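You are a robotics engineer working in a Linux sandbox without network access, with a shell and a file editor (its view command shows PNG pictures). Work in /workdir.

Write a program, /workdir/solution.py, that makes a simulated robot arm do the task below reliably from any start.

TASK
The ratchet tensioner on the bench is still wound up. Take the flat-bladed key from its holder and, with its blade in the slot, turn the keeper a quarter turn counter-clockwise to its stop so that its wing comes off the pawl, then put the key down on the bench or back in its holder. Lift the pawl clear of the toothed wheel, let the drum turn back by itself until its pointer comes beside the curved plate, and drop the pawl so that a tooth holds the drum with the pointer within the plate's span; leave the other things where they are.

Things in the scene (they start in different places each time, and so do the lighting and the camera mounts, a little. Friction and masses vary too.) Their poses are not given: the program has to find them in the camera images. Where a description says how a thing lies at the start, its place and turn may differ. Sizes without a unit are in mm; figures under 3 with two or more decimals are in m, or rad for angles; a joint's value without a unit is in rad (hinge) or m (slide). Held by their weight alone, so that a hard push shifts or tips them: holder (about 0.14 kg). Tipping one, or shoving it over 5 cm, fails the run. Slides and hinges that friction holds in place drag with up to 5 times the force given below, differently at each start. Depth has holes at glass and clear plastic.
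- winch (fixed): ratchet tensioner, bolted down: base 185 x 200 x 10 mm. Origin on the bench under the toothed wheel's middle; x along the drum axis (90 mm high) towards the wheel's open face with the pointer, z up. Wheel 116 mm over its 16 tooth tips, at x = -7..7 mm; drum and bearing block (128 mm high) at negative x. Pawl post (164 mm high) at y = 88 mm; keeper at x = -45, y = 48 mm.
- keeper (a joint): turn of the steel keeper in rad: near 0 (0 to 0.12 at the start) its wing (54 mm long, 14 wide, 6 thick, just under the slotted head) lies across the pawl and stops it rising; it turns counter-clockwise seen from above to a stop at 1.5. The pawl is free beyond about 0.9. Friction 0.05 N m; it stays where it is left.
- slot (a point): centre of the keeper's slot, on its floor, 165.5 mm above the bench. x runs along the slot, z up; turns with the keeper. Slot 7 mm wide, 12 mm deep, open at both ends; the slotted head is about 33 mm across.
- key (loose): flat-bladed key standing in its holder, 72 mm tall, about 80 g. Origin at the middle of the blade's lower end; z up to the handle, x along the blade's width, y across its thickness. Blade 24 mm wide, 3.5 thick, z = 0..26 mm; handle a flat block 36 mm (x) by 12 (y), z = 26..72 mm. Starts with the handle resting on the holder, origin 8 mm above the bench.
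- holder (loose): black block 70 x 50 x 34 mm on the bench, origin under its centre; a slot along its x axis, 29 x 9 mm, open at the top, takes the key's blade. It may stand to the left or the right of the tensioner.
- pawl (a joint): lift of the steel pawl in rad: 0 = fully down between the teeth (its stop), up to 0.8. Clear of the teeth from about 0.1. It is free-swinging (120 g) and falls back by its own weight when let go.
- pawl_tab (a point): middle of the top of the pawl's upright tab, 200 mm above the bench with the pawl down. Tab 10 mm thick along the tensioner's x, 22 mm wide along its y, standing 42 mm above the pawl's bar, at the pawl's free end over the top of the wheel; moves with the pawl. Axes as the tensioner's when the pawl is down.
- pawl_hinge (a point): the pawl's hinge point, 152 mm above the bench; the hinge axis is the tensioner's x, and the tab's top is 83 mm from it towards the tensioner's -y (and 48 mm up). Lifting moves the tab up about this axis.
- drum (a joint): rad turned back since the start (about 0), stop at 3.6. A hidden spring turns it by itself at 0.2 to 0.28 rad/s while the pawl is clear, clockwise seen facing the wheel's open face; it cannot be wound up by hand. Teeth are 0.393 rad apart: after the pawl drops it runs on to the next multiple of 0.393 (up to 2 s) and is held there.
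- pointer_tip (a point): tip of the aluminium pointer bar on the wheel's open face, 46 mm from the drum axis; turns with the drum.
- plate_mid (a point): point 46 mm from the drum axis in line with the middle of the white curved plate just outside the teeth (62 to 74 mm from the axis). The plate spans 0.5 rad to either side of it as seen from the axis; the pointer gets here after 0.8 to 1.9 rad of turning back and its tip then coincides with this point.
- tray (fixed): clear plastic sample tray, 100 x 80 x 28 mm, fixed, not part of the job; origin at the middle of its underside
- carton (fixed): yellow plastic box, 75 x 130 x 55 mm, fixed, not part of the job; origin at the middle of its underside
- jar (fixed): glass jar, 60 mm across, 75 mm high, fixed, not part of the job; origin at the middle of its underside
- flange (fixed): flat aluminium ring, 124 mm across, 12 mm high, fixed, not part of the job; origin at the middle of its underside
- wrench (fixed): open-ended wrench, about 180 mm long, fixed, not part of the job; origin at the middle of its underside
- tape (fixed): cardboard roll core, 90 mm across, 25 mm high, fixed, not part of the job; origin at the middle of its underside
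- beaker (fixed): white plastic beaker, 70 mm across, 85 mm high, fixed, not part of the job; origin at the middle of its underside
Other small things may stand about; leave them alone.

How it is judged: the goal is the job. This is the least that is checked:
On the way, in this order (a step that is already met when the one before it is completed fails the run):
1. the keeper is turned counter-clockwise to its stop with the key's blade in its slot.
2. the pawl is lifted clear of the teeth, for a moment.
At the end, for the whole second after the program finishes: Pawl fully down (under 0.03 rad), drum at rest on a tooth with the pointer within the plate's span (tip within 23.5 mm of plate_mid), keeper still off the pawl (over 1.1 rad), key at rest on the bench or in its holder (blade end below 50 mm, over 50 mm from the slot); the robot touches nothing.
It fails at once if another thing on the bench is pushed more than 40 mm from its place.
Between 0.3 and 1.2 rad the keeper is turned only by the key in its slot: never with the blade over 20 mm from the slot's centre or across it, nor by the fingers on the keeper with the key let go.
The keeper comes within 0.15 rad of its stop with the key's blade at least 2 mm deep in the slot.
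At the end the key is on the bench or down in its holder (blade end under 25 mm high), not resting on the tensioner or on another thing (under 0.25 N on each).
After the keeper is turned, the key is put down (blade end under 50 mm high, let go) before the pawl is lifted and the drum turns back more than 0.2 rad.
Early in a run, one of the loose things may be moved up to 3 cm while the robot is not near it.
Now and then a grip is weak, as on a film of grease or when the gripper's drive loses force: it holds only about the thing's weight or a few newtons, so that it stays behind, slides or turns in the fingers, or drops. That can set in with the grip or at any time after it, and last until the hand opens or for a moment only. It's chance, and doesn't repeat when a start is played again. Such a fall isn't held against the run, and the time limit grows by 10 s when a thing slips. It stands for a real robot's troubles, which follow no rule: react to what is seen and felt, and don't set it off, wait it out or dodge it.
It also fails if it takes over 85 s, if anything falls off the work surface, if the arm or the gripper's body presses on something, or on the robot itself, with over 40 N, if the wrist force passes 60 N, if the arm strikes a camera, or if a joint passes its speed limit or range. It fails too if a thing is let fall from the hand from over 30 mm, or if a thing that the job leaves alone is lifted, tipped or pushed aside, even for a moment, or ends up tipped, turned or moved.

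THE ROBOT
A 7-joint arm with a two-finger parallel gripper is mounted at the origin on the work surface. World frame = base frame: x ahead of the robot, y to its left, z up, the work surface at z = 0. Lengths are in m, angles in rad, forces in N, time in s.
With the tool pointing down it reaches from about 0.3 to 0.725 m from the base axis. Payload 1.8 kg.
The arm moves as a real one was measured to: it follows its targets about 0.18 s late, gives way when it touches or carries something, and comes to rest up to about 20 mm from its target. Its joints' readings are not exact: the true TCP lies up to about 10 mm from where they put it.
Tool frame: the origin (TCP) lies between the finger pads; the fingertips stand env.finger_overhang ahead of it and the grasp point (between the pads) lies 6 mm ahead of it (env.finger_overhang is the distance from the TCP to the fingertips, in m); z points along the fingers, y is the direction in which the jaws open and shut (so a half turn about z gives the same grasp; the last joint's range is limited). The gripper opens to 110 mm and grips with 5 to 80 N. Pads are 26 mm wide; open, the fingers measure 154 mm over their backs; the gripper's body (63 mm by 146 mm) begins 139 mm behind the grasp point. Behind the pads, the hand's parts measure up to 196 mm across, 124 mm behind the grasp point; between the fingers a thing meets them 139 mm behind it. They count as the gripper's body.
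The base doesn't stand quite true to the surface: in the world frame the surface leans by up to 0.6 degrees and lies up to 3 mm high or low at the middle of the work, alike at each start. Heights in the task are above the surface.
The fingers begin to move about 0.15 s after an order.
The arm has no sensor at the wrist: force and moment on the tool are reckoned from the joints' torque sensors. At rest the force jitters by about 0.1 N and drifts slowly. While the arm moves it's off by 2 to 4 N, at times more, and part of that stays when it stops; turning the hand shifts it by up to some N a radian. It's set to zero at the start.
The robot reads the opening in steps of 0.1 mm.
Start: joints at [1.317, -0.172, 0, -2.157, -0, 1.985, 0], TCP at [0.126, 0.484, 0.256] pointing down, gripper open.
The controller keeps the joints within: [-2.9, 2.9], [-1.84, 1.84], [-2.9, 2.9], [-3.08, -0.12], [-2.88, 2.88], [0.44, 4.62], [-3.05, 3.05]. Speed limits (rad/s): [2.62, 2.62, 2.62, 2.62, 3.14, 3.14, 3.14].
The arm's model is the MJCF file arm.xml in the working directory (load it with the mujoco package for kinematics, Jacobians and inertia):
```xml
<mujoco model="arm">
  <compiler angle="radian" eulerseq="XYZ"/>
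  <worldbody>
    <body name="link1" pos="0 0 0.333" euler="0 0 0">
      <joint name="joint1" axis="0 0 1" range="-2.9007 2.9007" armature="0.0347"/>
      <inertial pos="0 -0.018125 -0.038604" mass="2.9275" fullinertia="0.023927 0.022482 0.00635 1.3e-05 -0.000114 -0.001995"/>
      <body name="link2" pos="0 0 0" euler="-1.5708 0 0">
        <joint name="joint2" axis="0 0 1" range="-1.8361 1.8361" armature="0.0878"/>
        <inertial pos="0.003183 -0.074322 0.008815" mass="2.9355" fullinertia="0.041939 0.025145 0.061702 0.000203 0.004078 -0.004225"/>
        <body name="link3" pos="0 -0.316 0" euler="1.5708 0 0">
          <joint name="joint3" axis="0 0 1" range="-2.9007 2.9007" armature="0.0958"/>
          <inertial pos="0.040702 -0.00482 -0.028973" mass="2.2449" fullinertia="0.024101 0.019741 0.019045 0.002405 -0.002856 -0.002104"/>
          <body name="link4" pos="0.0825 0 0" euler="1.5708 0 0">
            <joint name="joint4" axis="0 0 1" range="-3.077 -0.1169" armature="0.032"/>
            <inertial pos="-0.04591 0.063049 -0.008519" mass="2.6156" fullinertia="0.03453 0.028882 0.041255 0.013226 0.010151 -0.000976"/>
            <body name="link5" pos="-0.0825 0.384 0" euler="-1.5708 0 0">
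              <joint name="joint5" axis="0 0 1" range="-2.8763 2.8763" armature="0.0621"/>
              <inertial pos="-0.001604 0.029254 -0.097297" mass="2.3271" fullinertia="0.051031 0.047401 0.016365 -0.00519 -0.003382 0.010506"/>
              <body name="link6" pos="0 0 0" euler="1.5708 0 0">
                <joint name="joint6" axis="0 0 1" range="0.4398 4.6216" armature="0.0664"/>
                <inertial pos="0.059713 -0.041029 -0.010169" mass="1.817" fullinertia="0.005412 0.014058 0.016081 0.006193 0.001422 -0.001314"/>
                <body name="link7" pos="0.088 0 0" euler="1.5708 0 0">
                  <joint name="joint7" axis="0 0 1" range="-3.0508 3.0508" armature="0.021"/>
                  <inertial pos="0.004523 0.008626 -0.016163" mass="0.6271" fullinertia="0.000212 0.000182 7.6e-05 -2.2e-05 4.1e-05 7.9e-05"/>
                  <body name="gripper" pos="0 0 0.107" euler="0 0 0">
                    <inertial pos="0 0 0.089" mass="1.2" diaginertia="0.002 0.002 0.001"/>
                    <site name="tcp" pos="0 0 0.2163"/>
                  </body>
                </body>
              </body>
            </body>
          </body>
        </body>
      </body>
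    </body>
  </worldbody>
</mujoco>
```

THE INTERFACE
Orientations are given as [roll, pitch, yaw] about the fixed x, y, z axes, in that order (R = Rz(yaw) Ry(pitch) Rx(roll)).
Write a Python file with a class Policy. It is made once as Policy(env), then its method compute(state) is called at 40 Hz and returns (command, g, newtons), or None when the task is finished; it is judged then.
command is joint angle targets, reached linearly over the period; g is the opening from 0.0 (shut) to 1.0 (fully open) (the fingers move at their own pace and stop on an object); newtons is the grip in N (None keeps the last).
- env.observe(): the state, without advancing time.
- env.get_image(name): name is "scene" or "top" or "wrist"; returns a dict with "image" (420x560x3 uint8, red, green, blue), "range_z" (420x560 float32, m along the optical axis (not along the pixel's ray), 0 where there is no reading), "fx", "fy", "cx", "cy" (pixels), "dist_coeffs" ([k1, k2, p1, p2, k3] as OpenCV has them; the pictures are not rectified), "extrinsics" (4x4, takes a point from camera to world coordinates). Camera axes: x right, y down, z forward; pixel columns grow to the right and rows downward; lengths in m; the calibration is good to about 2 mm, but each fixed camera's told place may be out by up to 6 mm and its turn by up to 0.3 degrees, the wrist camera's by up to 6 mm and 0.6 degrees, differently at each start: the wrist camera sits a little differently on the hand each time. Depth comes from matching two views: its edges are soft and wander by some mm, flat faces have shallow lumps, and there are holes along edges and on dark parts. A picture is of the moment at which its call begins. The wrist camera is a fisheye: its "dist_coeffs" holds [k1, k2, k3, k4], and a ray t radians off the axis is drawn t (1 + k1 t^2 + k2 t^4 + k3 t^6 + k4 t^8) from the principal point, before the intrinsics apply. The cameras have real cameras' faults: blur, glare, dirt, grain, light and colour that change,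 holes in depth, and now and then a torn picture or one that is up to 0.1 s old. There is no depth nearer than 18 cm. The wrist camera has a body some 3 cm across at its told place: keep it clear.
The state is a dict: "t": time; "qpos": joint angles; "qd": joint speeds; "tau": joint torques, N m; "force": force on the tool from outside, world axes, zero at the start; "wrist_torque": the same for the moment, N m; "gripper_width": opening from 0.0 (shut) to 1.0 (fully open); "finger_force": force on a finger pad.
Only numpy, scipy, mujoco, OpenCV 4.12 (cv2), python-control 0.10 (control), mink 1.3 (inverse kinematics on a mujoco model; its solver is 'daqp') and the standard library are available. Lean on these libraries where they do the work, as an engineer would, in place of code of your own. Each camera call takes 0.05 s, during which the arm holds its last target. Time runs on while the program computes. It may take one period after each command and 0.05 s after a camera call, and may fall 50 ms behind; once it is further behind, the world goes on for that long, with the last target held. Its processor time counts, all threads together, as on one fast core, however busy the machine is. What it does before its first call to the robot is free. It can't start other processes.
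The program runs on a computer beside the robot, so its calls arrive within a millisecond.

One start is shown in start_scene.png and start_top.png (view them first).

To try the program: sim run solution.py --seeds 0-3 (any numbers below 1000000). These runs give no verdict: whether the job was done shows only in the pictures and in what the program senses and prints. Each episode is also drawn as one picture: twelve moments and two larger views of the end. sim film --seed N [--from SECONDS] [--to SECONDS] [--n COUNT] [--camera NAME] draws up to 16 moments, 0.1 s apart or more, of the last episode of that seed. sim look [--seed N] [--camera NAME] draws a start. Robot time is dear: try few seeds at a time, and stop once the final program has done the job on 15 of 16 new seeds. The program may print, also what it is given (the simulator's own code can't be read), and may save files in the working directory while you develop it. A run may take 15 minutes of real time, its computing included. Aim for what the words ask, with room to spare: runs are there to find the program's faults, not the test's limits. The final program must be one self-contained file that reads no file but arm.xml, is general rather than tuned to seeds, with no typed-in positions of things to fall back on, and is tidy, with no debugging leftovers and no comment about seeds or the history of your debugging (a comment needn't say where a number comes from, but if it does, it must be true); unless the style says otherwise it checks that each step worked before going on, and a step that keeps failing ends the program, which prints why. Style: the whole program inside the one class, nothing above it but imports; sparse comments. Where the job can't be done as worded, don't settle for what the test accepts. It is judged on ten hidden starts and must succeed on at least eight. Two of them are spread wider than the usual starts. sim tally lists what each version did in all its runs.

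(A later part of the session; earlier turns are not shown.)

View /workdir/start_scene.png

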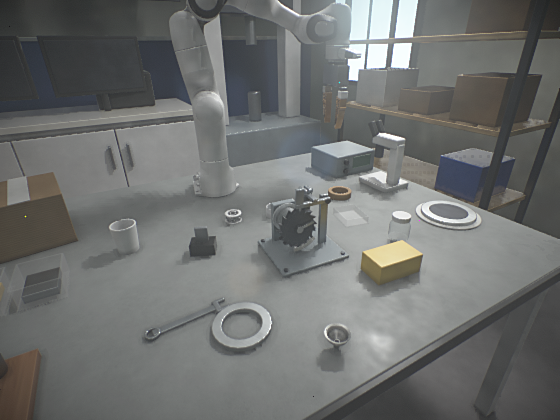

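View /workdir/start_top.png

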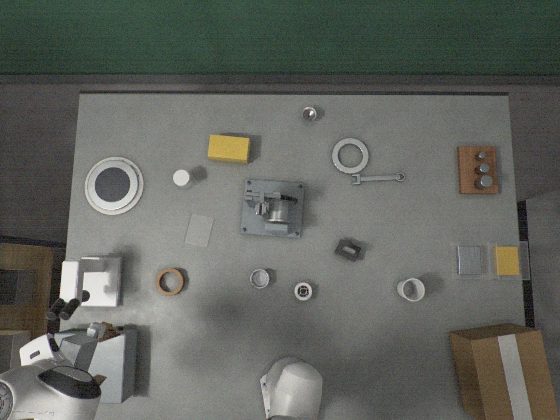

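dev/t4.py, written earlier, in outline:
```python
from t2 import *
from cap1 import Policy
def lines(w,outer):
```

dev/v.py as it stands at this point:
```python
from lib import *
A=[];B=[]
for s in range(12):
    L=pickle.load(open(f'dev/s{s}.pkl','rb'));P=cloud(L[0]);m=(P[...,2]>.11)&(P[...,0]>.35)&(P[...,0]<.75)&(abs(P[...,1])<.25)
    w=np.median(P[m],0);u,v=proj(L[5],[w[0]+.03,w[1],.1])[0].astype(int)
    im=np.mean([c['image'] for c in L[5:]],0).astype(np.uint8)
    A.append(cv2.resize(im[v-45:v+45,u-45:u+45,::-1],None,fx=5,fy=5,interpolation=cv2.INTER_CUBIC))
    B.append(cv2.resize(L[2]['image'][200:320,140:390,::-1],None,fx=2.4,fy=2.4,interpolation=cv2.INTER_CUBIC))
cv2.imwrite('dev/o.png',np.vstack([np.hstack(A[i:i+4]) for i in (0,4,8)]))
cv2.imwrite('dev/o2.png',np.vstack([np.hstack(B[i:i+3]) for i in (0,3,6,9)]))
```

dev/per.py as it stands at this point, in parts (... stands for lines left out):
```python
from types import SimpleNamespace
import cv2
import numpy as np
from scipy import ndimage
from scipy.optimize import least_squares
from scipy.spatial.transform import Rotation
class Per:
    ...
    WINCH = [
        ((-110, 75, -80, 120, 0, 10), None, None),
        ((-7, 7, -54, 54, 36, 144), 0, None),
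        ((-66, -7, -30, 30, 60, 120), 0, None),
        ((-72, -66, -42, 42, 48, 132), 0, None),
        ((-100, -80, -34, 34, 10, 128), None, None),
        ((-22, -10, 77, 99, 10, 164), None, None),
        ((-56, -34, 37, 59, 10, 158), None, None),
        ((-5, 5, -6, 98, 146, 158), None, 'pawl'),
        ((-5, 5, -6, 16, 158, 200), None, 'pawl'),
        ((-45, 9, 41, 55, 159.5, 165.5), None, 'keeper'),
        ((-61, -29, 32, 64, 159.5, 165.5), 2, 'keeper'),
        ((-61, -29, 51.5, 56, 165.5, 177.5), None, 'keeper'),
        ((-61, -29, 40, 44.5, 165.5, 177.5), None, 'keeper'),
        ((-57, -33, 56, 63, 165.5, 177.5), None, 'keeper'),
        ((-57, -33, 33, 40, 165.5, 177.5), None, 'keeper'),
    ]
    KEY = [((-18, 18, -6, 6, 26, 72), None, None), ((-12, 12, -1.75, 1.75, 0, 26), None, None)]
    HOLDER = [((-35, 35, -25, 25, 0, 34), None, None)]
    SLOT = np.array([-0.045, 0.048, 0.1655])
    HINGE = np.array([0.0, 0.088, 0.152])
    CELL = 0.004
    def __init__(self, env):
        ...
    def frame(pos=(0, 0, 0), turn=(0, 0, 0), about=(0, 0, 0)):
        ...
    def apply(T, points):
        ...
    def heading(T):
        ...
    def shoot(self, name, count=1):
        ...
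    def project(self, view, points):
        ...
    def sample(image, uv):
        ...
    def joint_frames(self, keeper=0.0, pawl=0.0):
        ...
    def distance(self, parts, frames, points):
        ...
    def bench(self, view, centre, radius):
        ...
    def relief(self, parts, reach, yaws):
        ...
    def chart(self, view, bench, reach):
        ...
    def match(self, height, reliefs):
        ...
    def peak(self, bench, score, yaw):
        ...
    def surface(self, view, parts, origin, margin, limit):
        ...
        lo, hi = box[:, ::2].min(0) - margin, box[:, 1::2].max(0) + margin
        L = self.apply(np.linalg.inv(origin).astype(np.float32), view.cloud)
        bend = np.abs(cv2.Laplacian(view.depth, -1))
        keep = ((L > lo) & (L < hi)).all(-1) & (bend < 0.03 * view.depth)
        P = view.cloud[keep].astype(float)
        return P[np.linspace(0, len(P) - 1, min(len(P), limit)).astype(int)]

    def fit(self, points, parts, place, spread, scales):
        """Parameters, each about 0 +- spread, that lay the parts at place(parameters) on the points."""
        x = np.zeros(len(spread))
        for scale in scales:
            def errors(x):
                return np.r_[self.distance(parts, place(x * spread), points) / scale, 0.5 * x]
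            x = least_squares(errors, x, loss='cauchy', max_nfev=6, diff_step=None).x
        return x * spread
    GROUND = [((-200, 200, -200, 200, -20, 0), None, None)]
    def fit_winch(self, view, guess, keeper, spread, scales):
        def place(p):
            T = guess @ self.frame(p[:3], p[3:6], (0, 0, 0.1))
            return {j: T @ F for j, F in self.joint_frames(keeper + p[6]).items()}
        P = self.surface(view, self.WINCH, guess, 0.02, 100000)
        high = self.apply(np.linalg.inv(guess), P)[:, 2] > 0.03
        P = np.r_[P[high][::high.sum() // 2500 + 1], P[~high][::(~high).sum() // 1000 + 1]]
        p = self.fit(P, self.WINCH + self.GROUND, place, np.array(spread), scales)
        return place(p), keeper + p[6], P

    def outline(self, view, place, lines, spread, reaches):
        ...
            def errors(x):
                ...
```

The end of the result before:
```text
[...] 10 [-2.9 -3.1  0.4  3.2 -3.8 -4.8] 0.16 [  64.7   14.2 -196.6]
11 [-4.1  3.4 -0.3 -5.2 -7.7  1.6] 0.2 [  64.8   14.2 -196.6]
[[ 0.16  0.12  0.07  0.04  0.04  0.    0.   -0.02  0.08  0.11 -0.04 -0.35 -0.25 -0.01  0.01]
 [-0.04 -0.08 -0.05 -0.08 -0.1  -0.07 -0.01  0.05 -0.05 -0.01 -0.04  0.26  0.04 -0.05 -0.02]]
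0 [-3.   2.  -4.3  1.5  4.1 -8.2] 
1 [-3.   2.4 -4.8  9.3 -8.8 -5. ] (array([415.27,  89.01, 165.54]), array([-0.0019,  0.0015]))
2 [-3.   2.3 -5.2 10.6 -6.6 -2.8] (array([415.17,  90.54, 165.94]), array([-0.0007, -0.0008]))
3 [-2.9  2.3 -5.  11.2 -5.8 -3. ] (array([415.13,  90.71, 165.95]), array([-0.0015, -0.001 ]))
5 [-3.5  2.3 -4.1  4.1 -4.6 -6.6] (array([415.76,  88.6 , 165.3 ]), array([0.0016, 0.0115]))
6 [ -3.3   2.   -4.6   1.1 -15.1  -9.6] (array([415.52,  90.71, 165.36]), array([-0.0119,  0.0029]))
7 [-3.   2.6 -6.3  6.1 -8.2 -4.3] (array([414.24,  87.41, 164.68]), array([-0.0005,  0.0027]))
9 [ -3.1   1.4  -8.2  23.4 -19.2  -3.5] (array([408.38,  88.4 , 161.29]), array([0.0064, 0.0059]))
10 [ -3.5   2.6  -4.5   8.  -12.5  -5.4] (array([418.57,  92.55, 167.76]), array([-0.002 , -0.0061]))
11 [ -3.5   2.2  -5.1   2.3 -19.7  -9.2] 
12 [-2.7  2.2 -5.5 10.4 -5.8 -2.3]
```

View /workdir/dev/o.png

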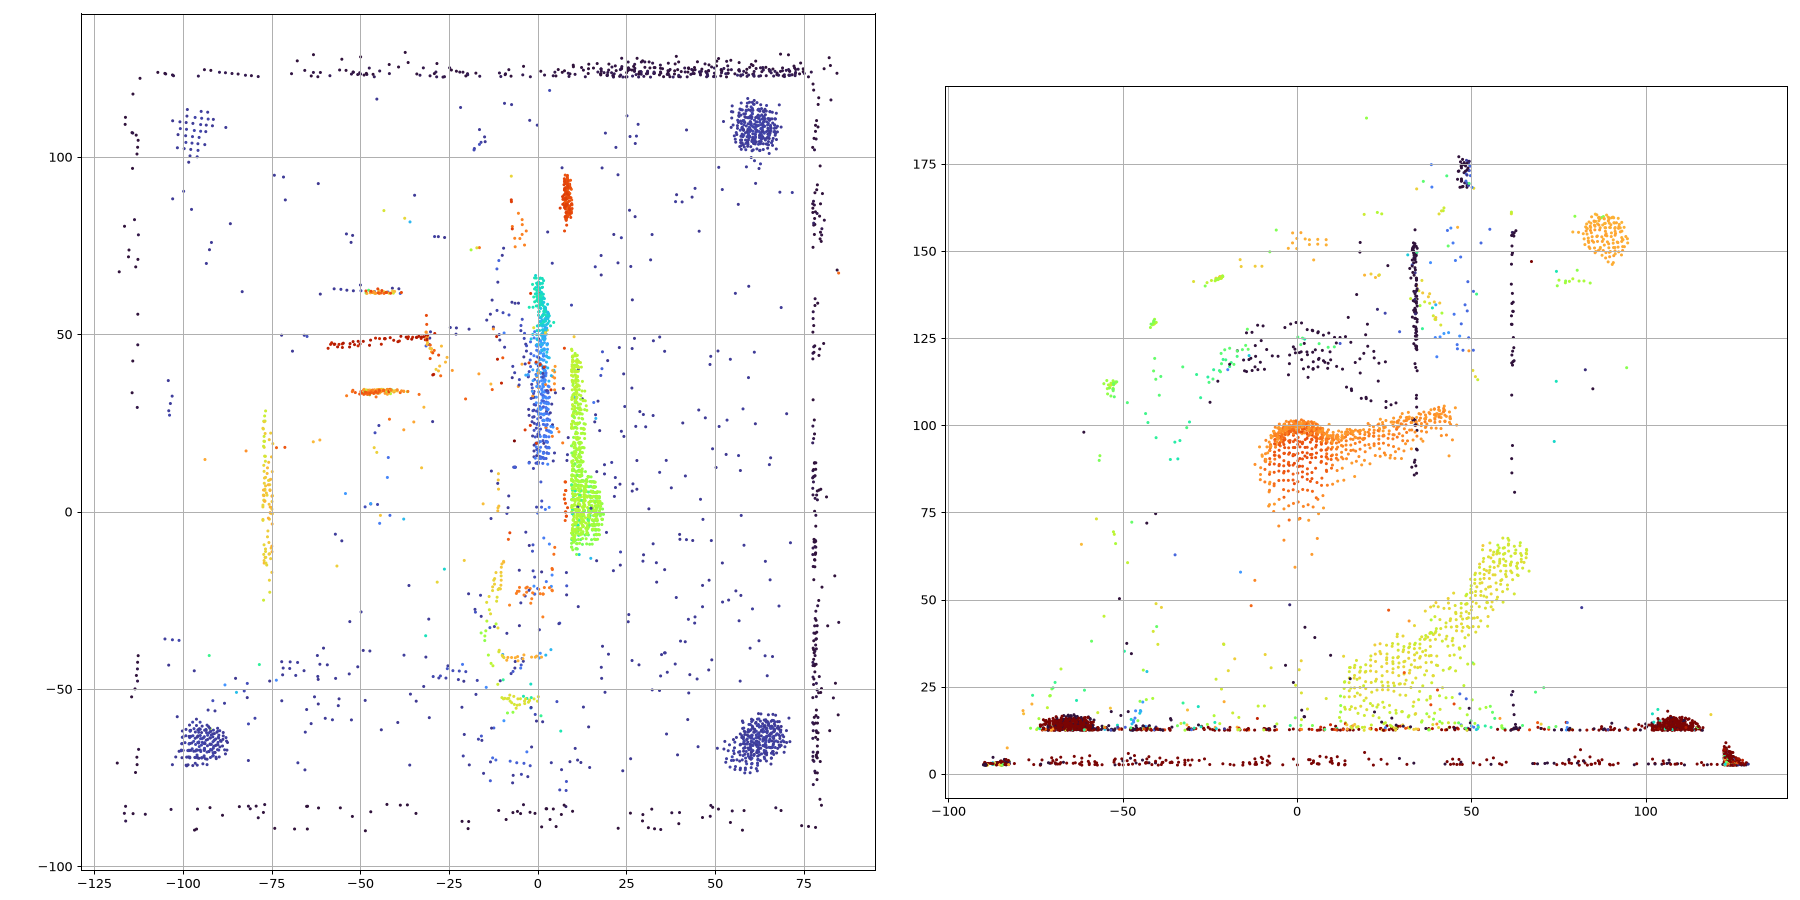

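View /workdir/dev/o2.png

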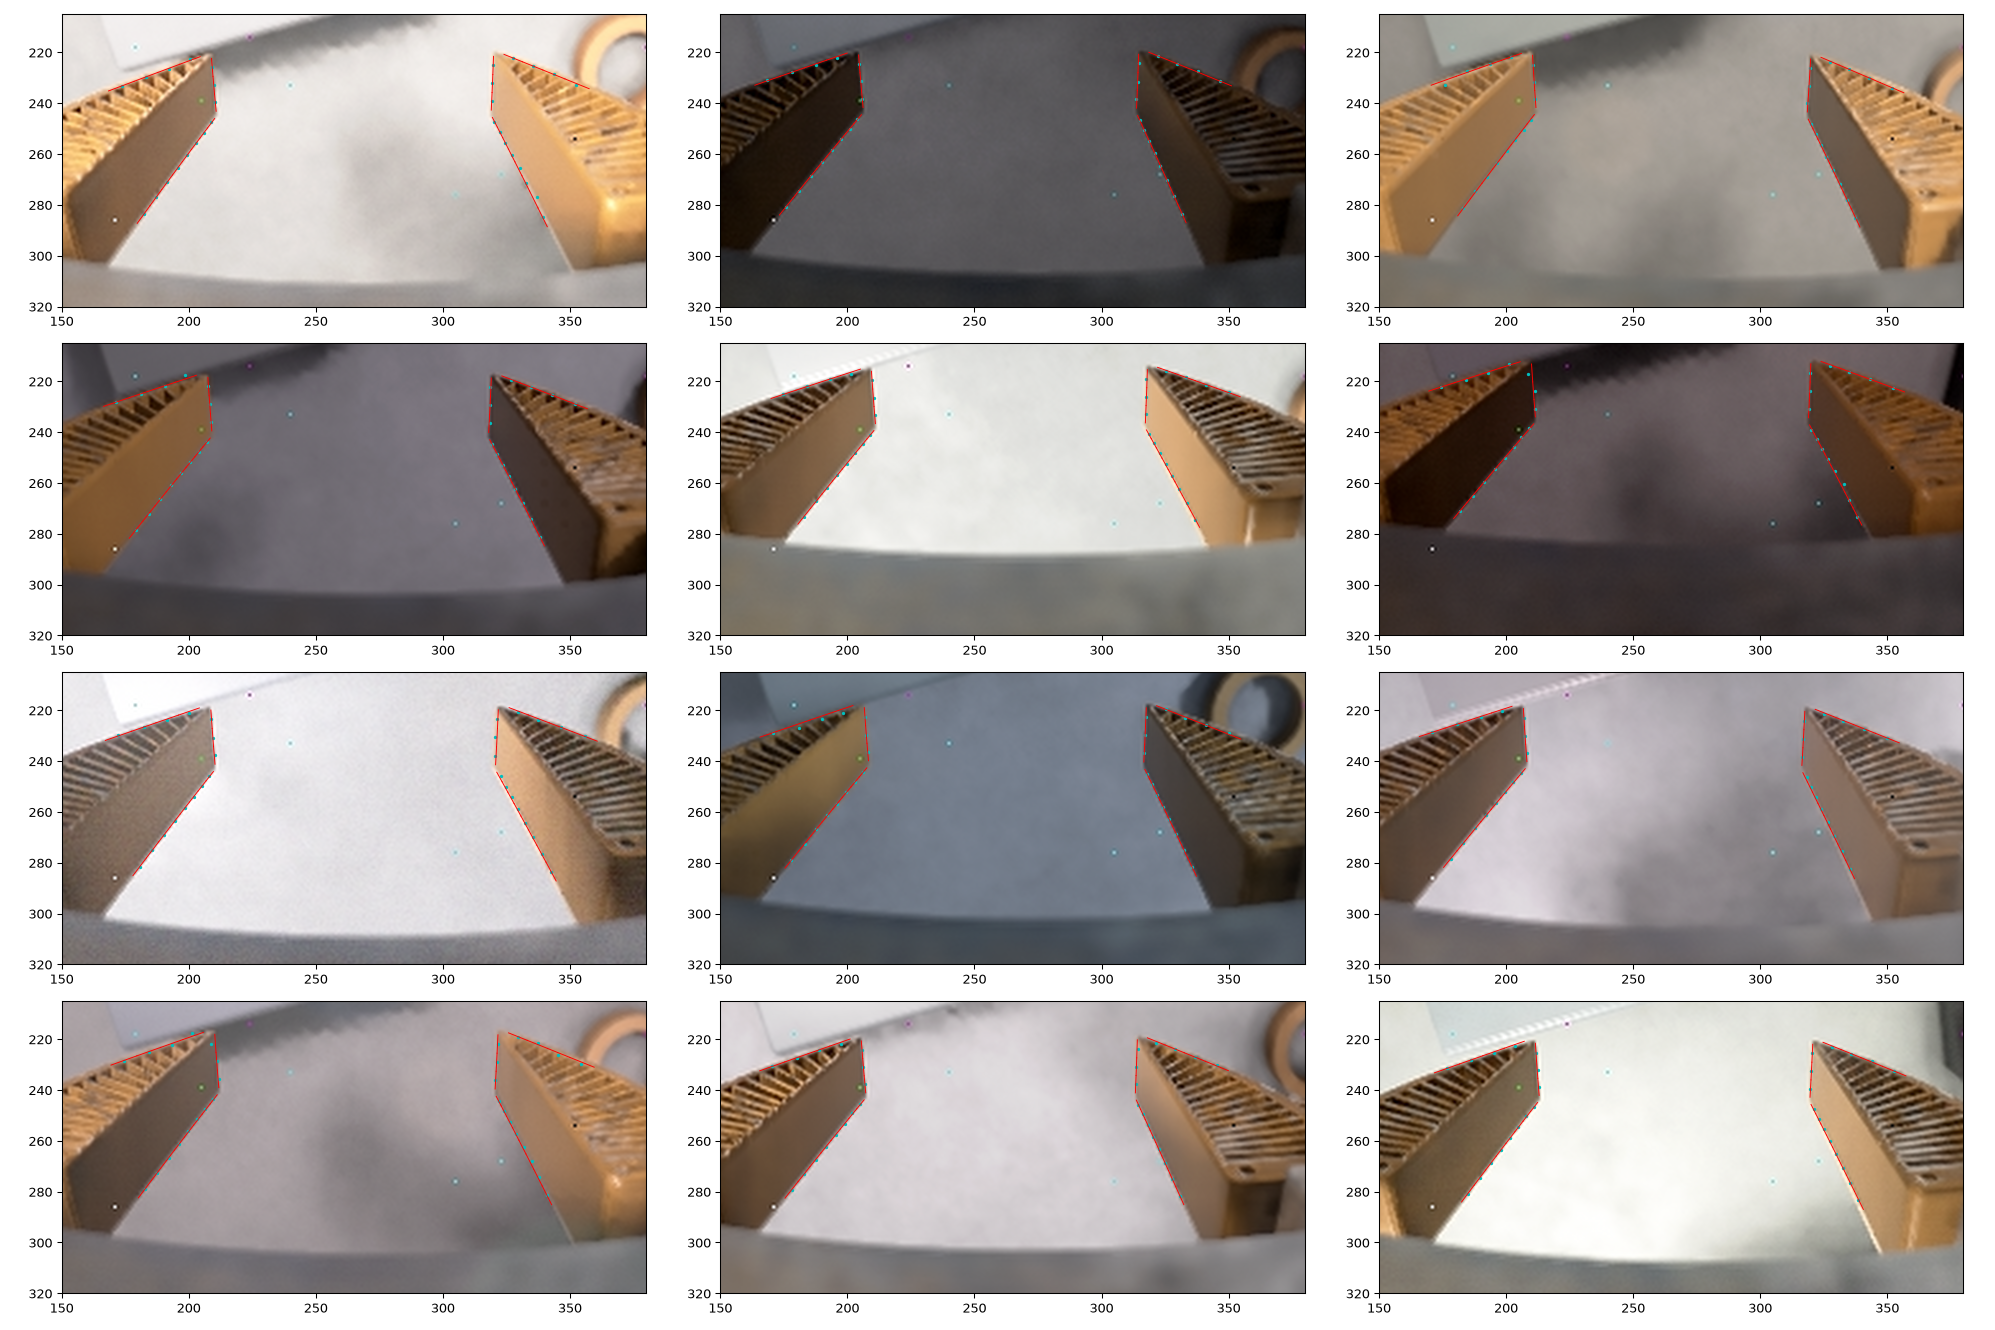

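```bash
cd /workdir; python - <<'E'
import re
s=open('dev/per.py').read()
a=s.index('    WINCH = [');b=s.index('    KEY =')
s=s[:a]+'''    WINCH = [
        ((-110, 75, -78, 122, 0, 10), None, None),
        ((-7, 7, -54, 54, 36, 144), 0, None),
        ((7, 18, -10, 10, 80, 100), 0, None),
        ((-66, -7, -30, 30, 60, 120), 0, None),
        ((-72, -66, -42, 42, 48, 132), 0, None),
        ((-100, -80, -34, 34, 10, 128), None, None),
        ((-22, -10, 77, 99, 10, 164), None, None),
        ((-55, -35, 34.5, 61.5, 10, 158), None, None),
        ((-10, 9, 81, 95, 145, 159), 0, None),
        ((-5, 5, -6, 98, 146, 158), None, 'pawl'),
        ((-5, 5, -6, 16, 158, 200), None, 'pawl'),
        ((-45, 9, 41, 55, 159.5, 165.5), None, 'keeper'),
        ((-61, -29, 32, 64, 159.5, 165.5), 2, 'keeper'),
        ((-60.5, -29.5, 51.5, 57.5, 165.5, 177.5), None, 'keeper'),
        ((-60.5, -29.5, 38.5, 44.5, 165.5, 177.5), None, 'keeper'),
        ((-56.5, -33.5, 57.5, 63, 165.5, 177.5), None, 'keeper'),
        ((-56.5, -33.5, 33, 38.5, 165.5, 177.5), None, 'keeper'),
    ]
'''+s[b:]
open('dev/per.py','w').write(s)
E
cat > dev/t5.py <<'E'
from t4 import *
p=Per(None);RW=p.relief(p.WINCH,.168,np.arange(-1.2,1,.13))
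f,a=plt.subplots(6,6,figsize=(21,19));a=a.ravel()
for s in range(12):
    L=pickle.load(open(f'dev/s{s}.pkl','rb'));p=Per(Env(L))
    w=p.shoot('wrist',3);T=C.fk(L[0]['st']['qpos']);M,q,*_=calib(p,w,T);X=p.apply(np.linalg.inv(T@M),w.cloud.reshape(-1,3));X=X[(abs(X[:,0])<.009)&(abs(X[:,1]+.055)<.004)&(X[:,2]<.015)]
    v=p.shoot('top',2);B=p.bench(v,np.array([.52,0,0]),.35);h,l=p.chart(v,B,.44)
    T,sc=p.peak(B,*p.match(h,RW))
    v=p.shoot('scene',4);B=p.bench(v,T[:3,3],.3);G=B@p.frame(turn=(0,0,p.heading(T)))
    fr,kp,P=p.fit_winch(v,G,.06,[.01,.01,.005,.005,.005,.1,.01],(.008,.004,.002));W=fr[None]
    print(s,np.round(W[:3,3]-T[:3,3],4),round(p.heading(W)-p.heading(T),3),np.mean(abs(p.distance(p.WINCH+p.GROUND,fr,P))<.003).round(2),'finger y',np.median(X[:,1]).round(5))
    a[3*s].imshow(v.image/255,interpolation='lanczos');wire(p,v,p.WINCH,fr,a[3*s]);u,w=p.project(v,p.apply(W,np.array([0,.02,.1])));a[3*s].set_xlim(u-45,u+45);a[3*s].set_ylim(w+45,w-45)
    ang=np.arange(-.6,3,.02);r=np.arange(0,.1,.001)[:,None]
    X=p.apply(W,np.stack([np.where(r<.05,.012,.003)+0*ang,r*np.cos(ang),.09-r*np.sin(ang)],-1));uv=p.project(v,X)
    a[3*s+1].imshow(p.sample(v.image,uv)/255,extent=(-.6,3,100,0),aspect='auto')
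    z=p.apply(np.linalg.inv(v.pose),X)[...,2]
    a[3*s+2].imshow(p.sample(v.depth,uv)-z,extent=(-.6,3,100,0),aspect='auto',cmap='turbo',vmin=-.02,vmax=.07)
plt.tight_layout();plt.savefig('dev/o.png',dpi=95)
E
python dev/t5.py
```

View /workdir/dev/o.png

```text
0 [-0.0017 -0.0042  0.005 ] -0.02 0.83 finger y -0.05483
1 [ 0.0051 -0.0074  0.0073] 0.043 0.87 finger y -0.05489
2 [ 0.0046  0.0014 -0.0064] 0.06 0.75 finger y -0.05527
3 [0.0022 0.0031 0.0041] 0.032 0.86 finger y -0.05462
4 [-0.0026  0.0013  0.0109] 0.006 0.84 finger y -0.05523
5 [ 0.0001 -0.0083  0.005 ] -0.038 0.8 finger y -0.05516
6 [ 0.0047 -0.002   0.0035] 0.036 0.84 finger y -0.05561
7 [0.0038 0.0049 0.0037] 0.026 0.87 finger y -0.05447
8 [ 0.0065  0.0047 -0.0029] 0.064 0.84 finger y -0.05548
9 [-0.0031  0.0037  0.0038] 0.083 0.82 finger y -0.05451
10 [ 0.0062  0.0024 -0.0022] 0.097 0.88 finger y -0.05503
11 [ 0.0001 -0.0053 -0.0019] -0.047 0.79 finger y -0.05504
```

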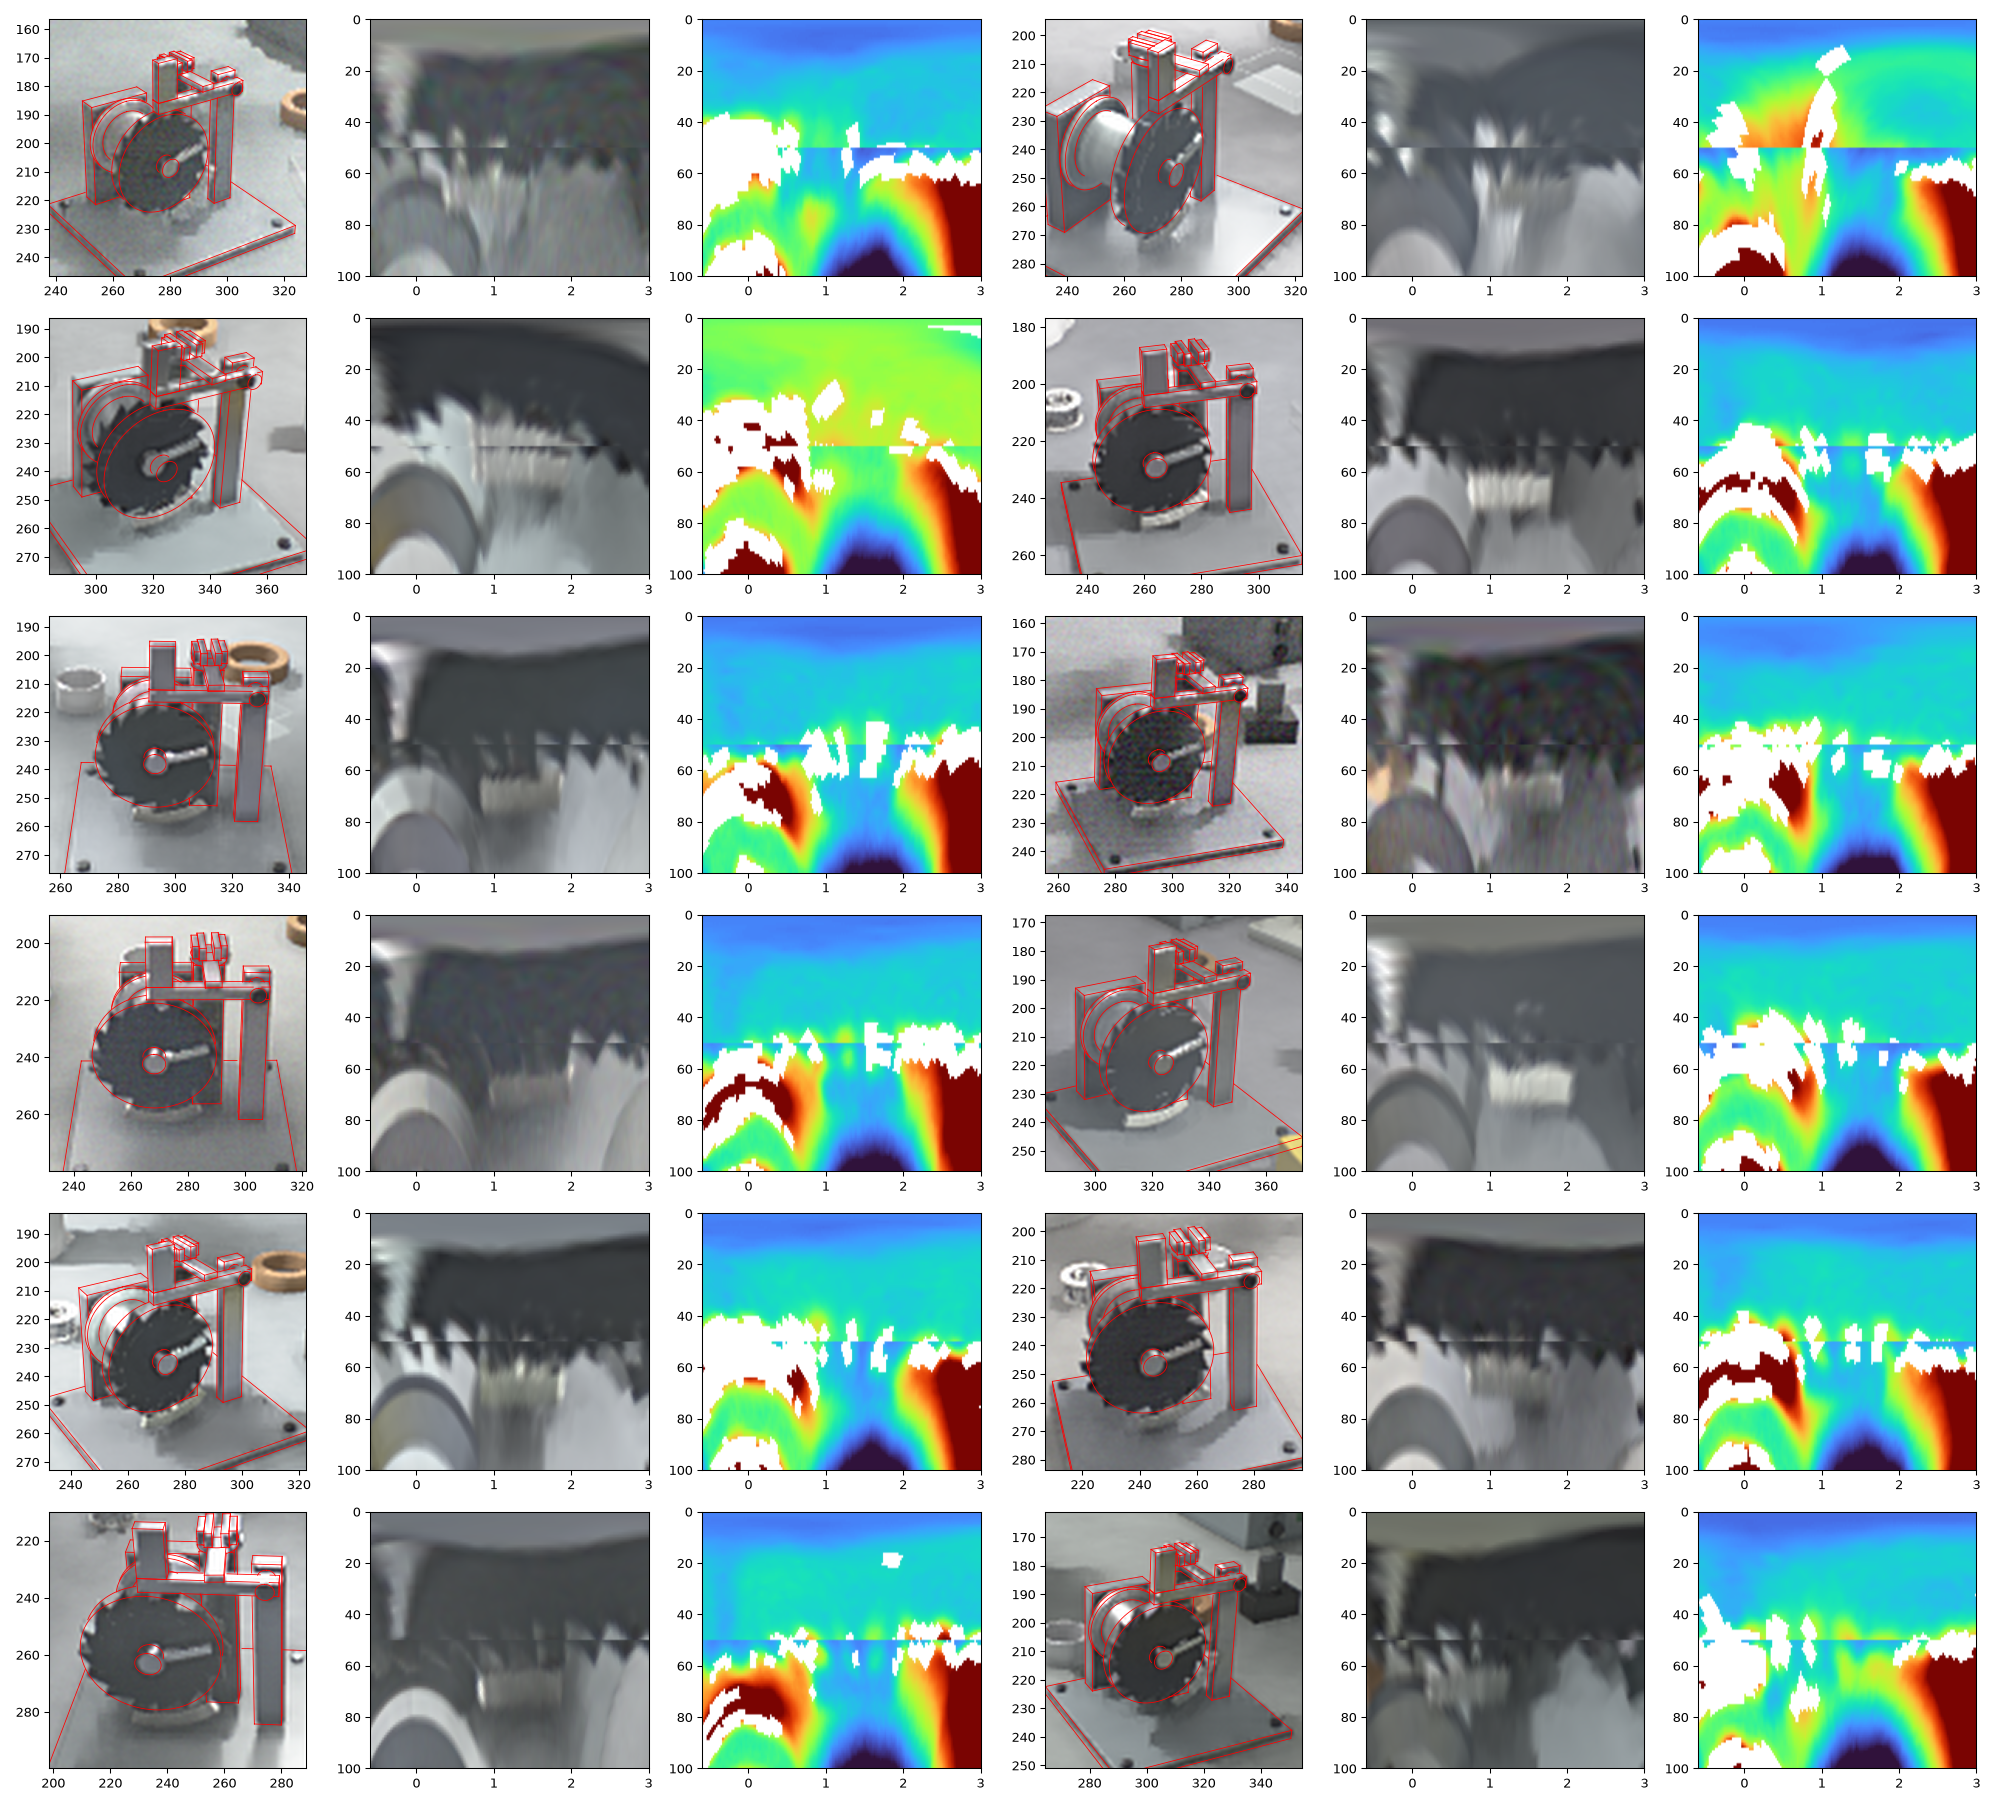

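```bash
cd /workdir; python - <<'E'
s=open('dev/per.py').read()
a=s.index('    def fit(self');b=s.index('    GROUND =')
s=s[:a]+'''    def fit(self, view, points, parts, place, spread, scales):
        """Parameters, each about 0 +- spread, that lay the parts at place(parameters) on the points."""
        back = view.pose[:3, 3] - points
        clear = points + 0.006 * back / np.linalg.norm(back, axis=1, keepdims=True)
        x = np.zeros(len(spread))
        for scale in scales:
            thin = 1 if scale == scales[-1] else 3
            both, n = np.r_[points[::thin], clear[::thin]], len(points[::thin])

            def errors(x):
                d = self.distance(parts, place(x * spread), both) / scale
                return np.r_[d[:n], np.minimum(d[n:], 0), 0.5 * x]
            x = least_squares(errors, x, loss='soft_l1' if scale == scales[0] else 'cauchy', max_nfev=7, xtol=1e-2, ftol=1e-3).x
        return x * spread
'''+s[b:]
s=s.replace('p = self.fit(P,','p = self.fit(view, P,')
open('dev/per.py','w').write(s)
E
cat > dev/t5.py <<'E'
from t4 import *
p=Per(None);RW=p.relief(p.WINCH,.168,np.arange(-1.2,1,.13));OUT=[]
f,a=plt.subplots(6,6,figsize=(21,19));a=a.ravel()
for s in range(12):
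    L=pickle.load(open(f'dev/s{s}.pkl','rb'));p=Per(Env(L))
    v=p.shoot('top',2);B=p.bench(v,np.array([.52,0,0]),.35);h,l=p.chart(v,B,.44)
    T,sc=p.peak(B,*p.match(h,RW))
    v=p.shoot('scene',4);B=p.bench(v,T[:3,3],.3);G=B@p.frame(turn=(0,0,p.heading(T)));t=time.time()
    fr,kp,P=p.fit_winch(v,G,.06,[.01,.01,.005,.005,.005,.1,.01],(.006,.004,.002));W=fr[None]
    print(s,np.round(W[:3,3]-T[:3,3],4),round(p.heading(W)-p.heading(T),3),np.mean(abs(p.distance(p.WINCH+p.GROUND,fr,P))<.003).round(2),round(time.time()-t,2))
    ang=np.arange(-.6,3,.02);r=np.arange(.04,.1,.001)[:,None]
    X=p.apply(W,np.stack([.003+0*r*ang,r*np.cos(ang),.09-r*np.sin(ang)],-1));uv=p.project(v,X);I=p.sample(v.image,uv)
    e=(-.6,3,100,40);G=np.log(I+5)
    a[3*s].imshow(G.mean(-1),extent=e,aspect='auto',cmap='gray')
    c=G[...,0]-G[...,2];a[3*s+1].imshow(c-np.median(c),extent=e,aspect='auto',cmap='turbo',vmin=-.08,vmax=.16)
    c=G[...,1]-G[...,2];a[3*s+2].imshow(c-np.median(c),extent=e,aspect='auto',cmap='turbo',vmin=-.08,vmax=.16)
plt.tight_layout();plt.savefig('dev/o.png',dpi=95)
E
python dev/t5.py
```

View /workdir/dev/o.png

```text
0 [-0.0018 -0.0036  0.0049] -0.018 0.83 0.12
1 [ 0.0049 -0.0073  0.0073] 0.045 0.87 0.13
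2 [-0.0077 -0.0006 -0.0062] -0.037 0.87 0.15
3 [0.0022 0.0034 0.004 ] 0.032 0.86 0.16
4 [-0.0027  0.0013  0.0109] 0.006 0.84 0.14
5 [ 0.0007 -0.0053  0.005 ] -0.032 0.79 0.12
6 [ 0.0051 -0.0013  0.0035] 0.036 0.84 0.11
7 [0.0038 0.0052 0.0037] 0.028 0.86 0.12
8 [ 0.0066  0.0052 -0.0031] 0.065 0.84 0.19
9 [-0.0032  0.0037  0.0038] 0.083 0.82 0.13
10 [ 0.0061  0.0023 -0.0022] 0.098 0.88 0.15
11 [ 0.     -0.0052 -0.002 ] -0.048 0.79 0.12
```

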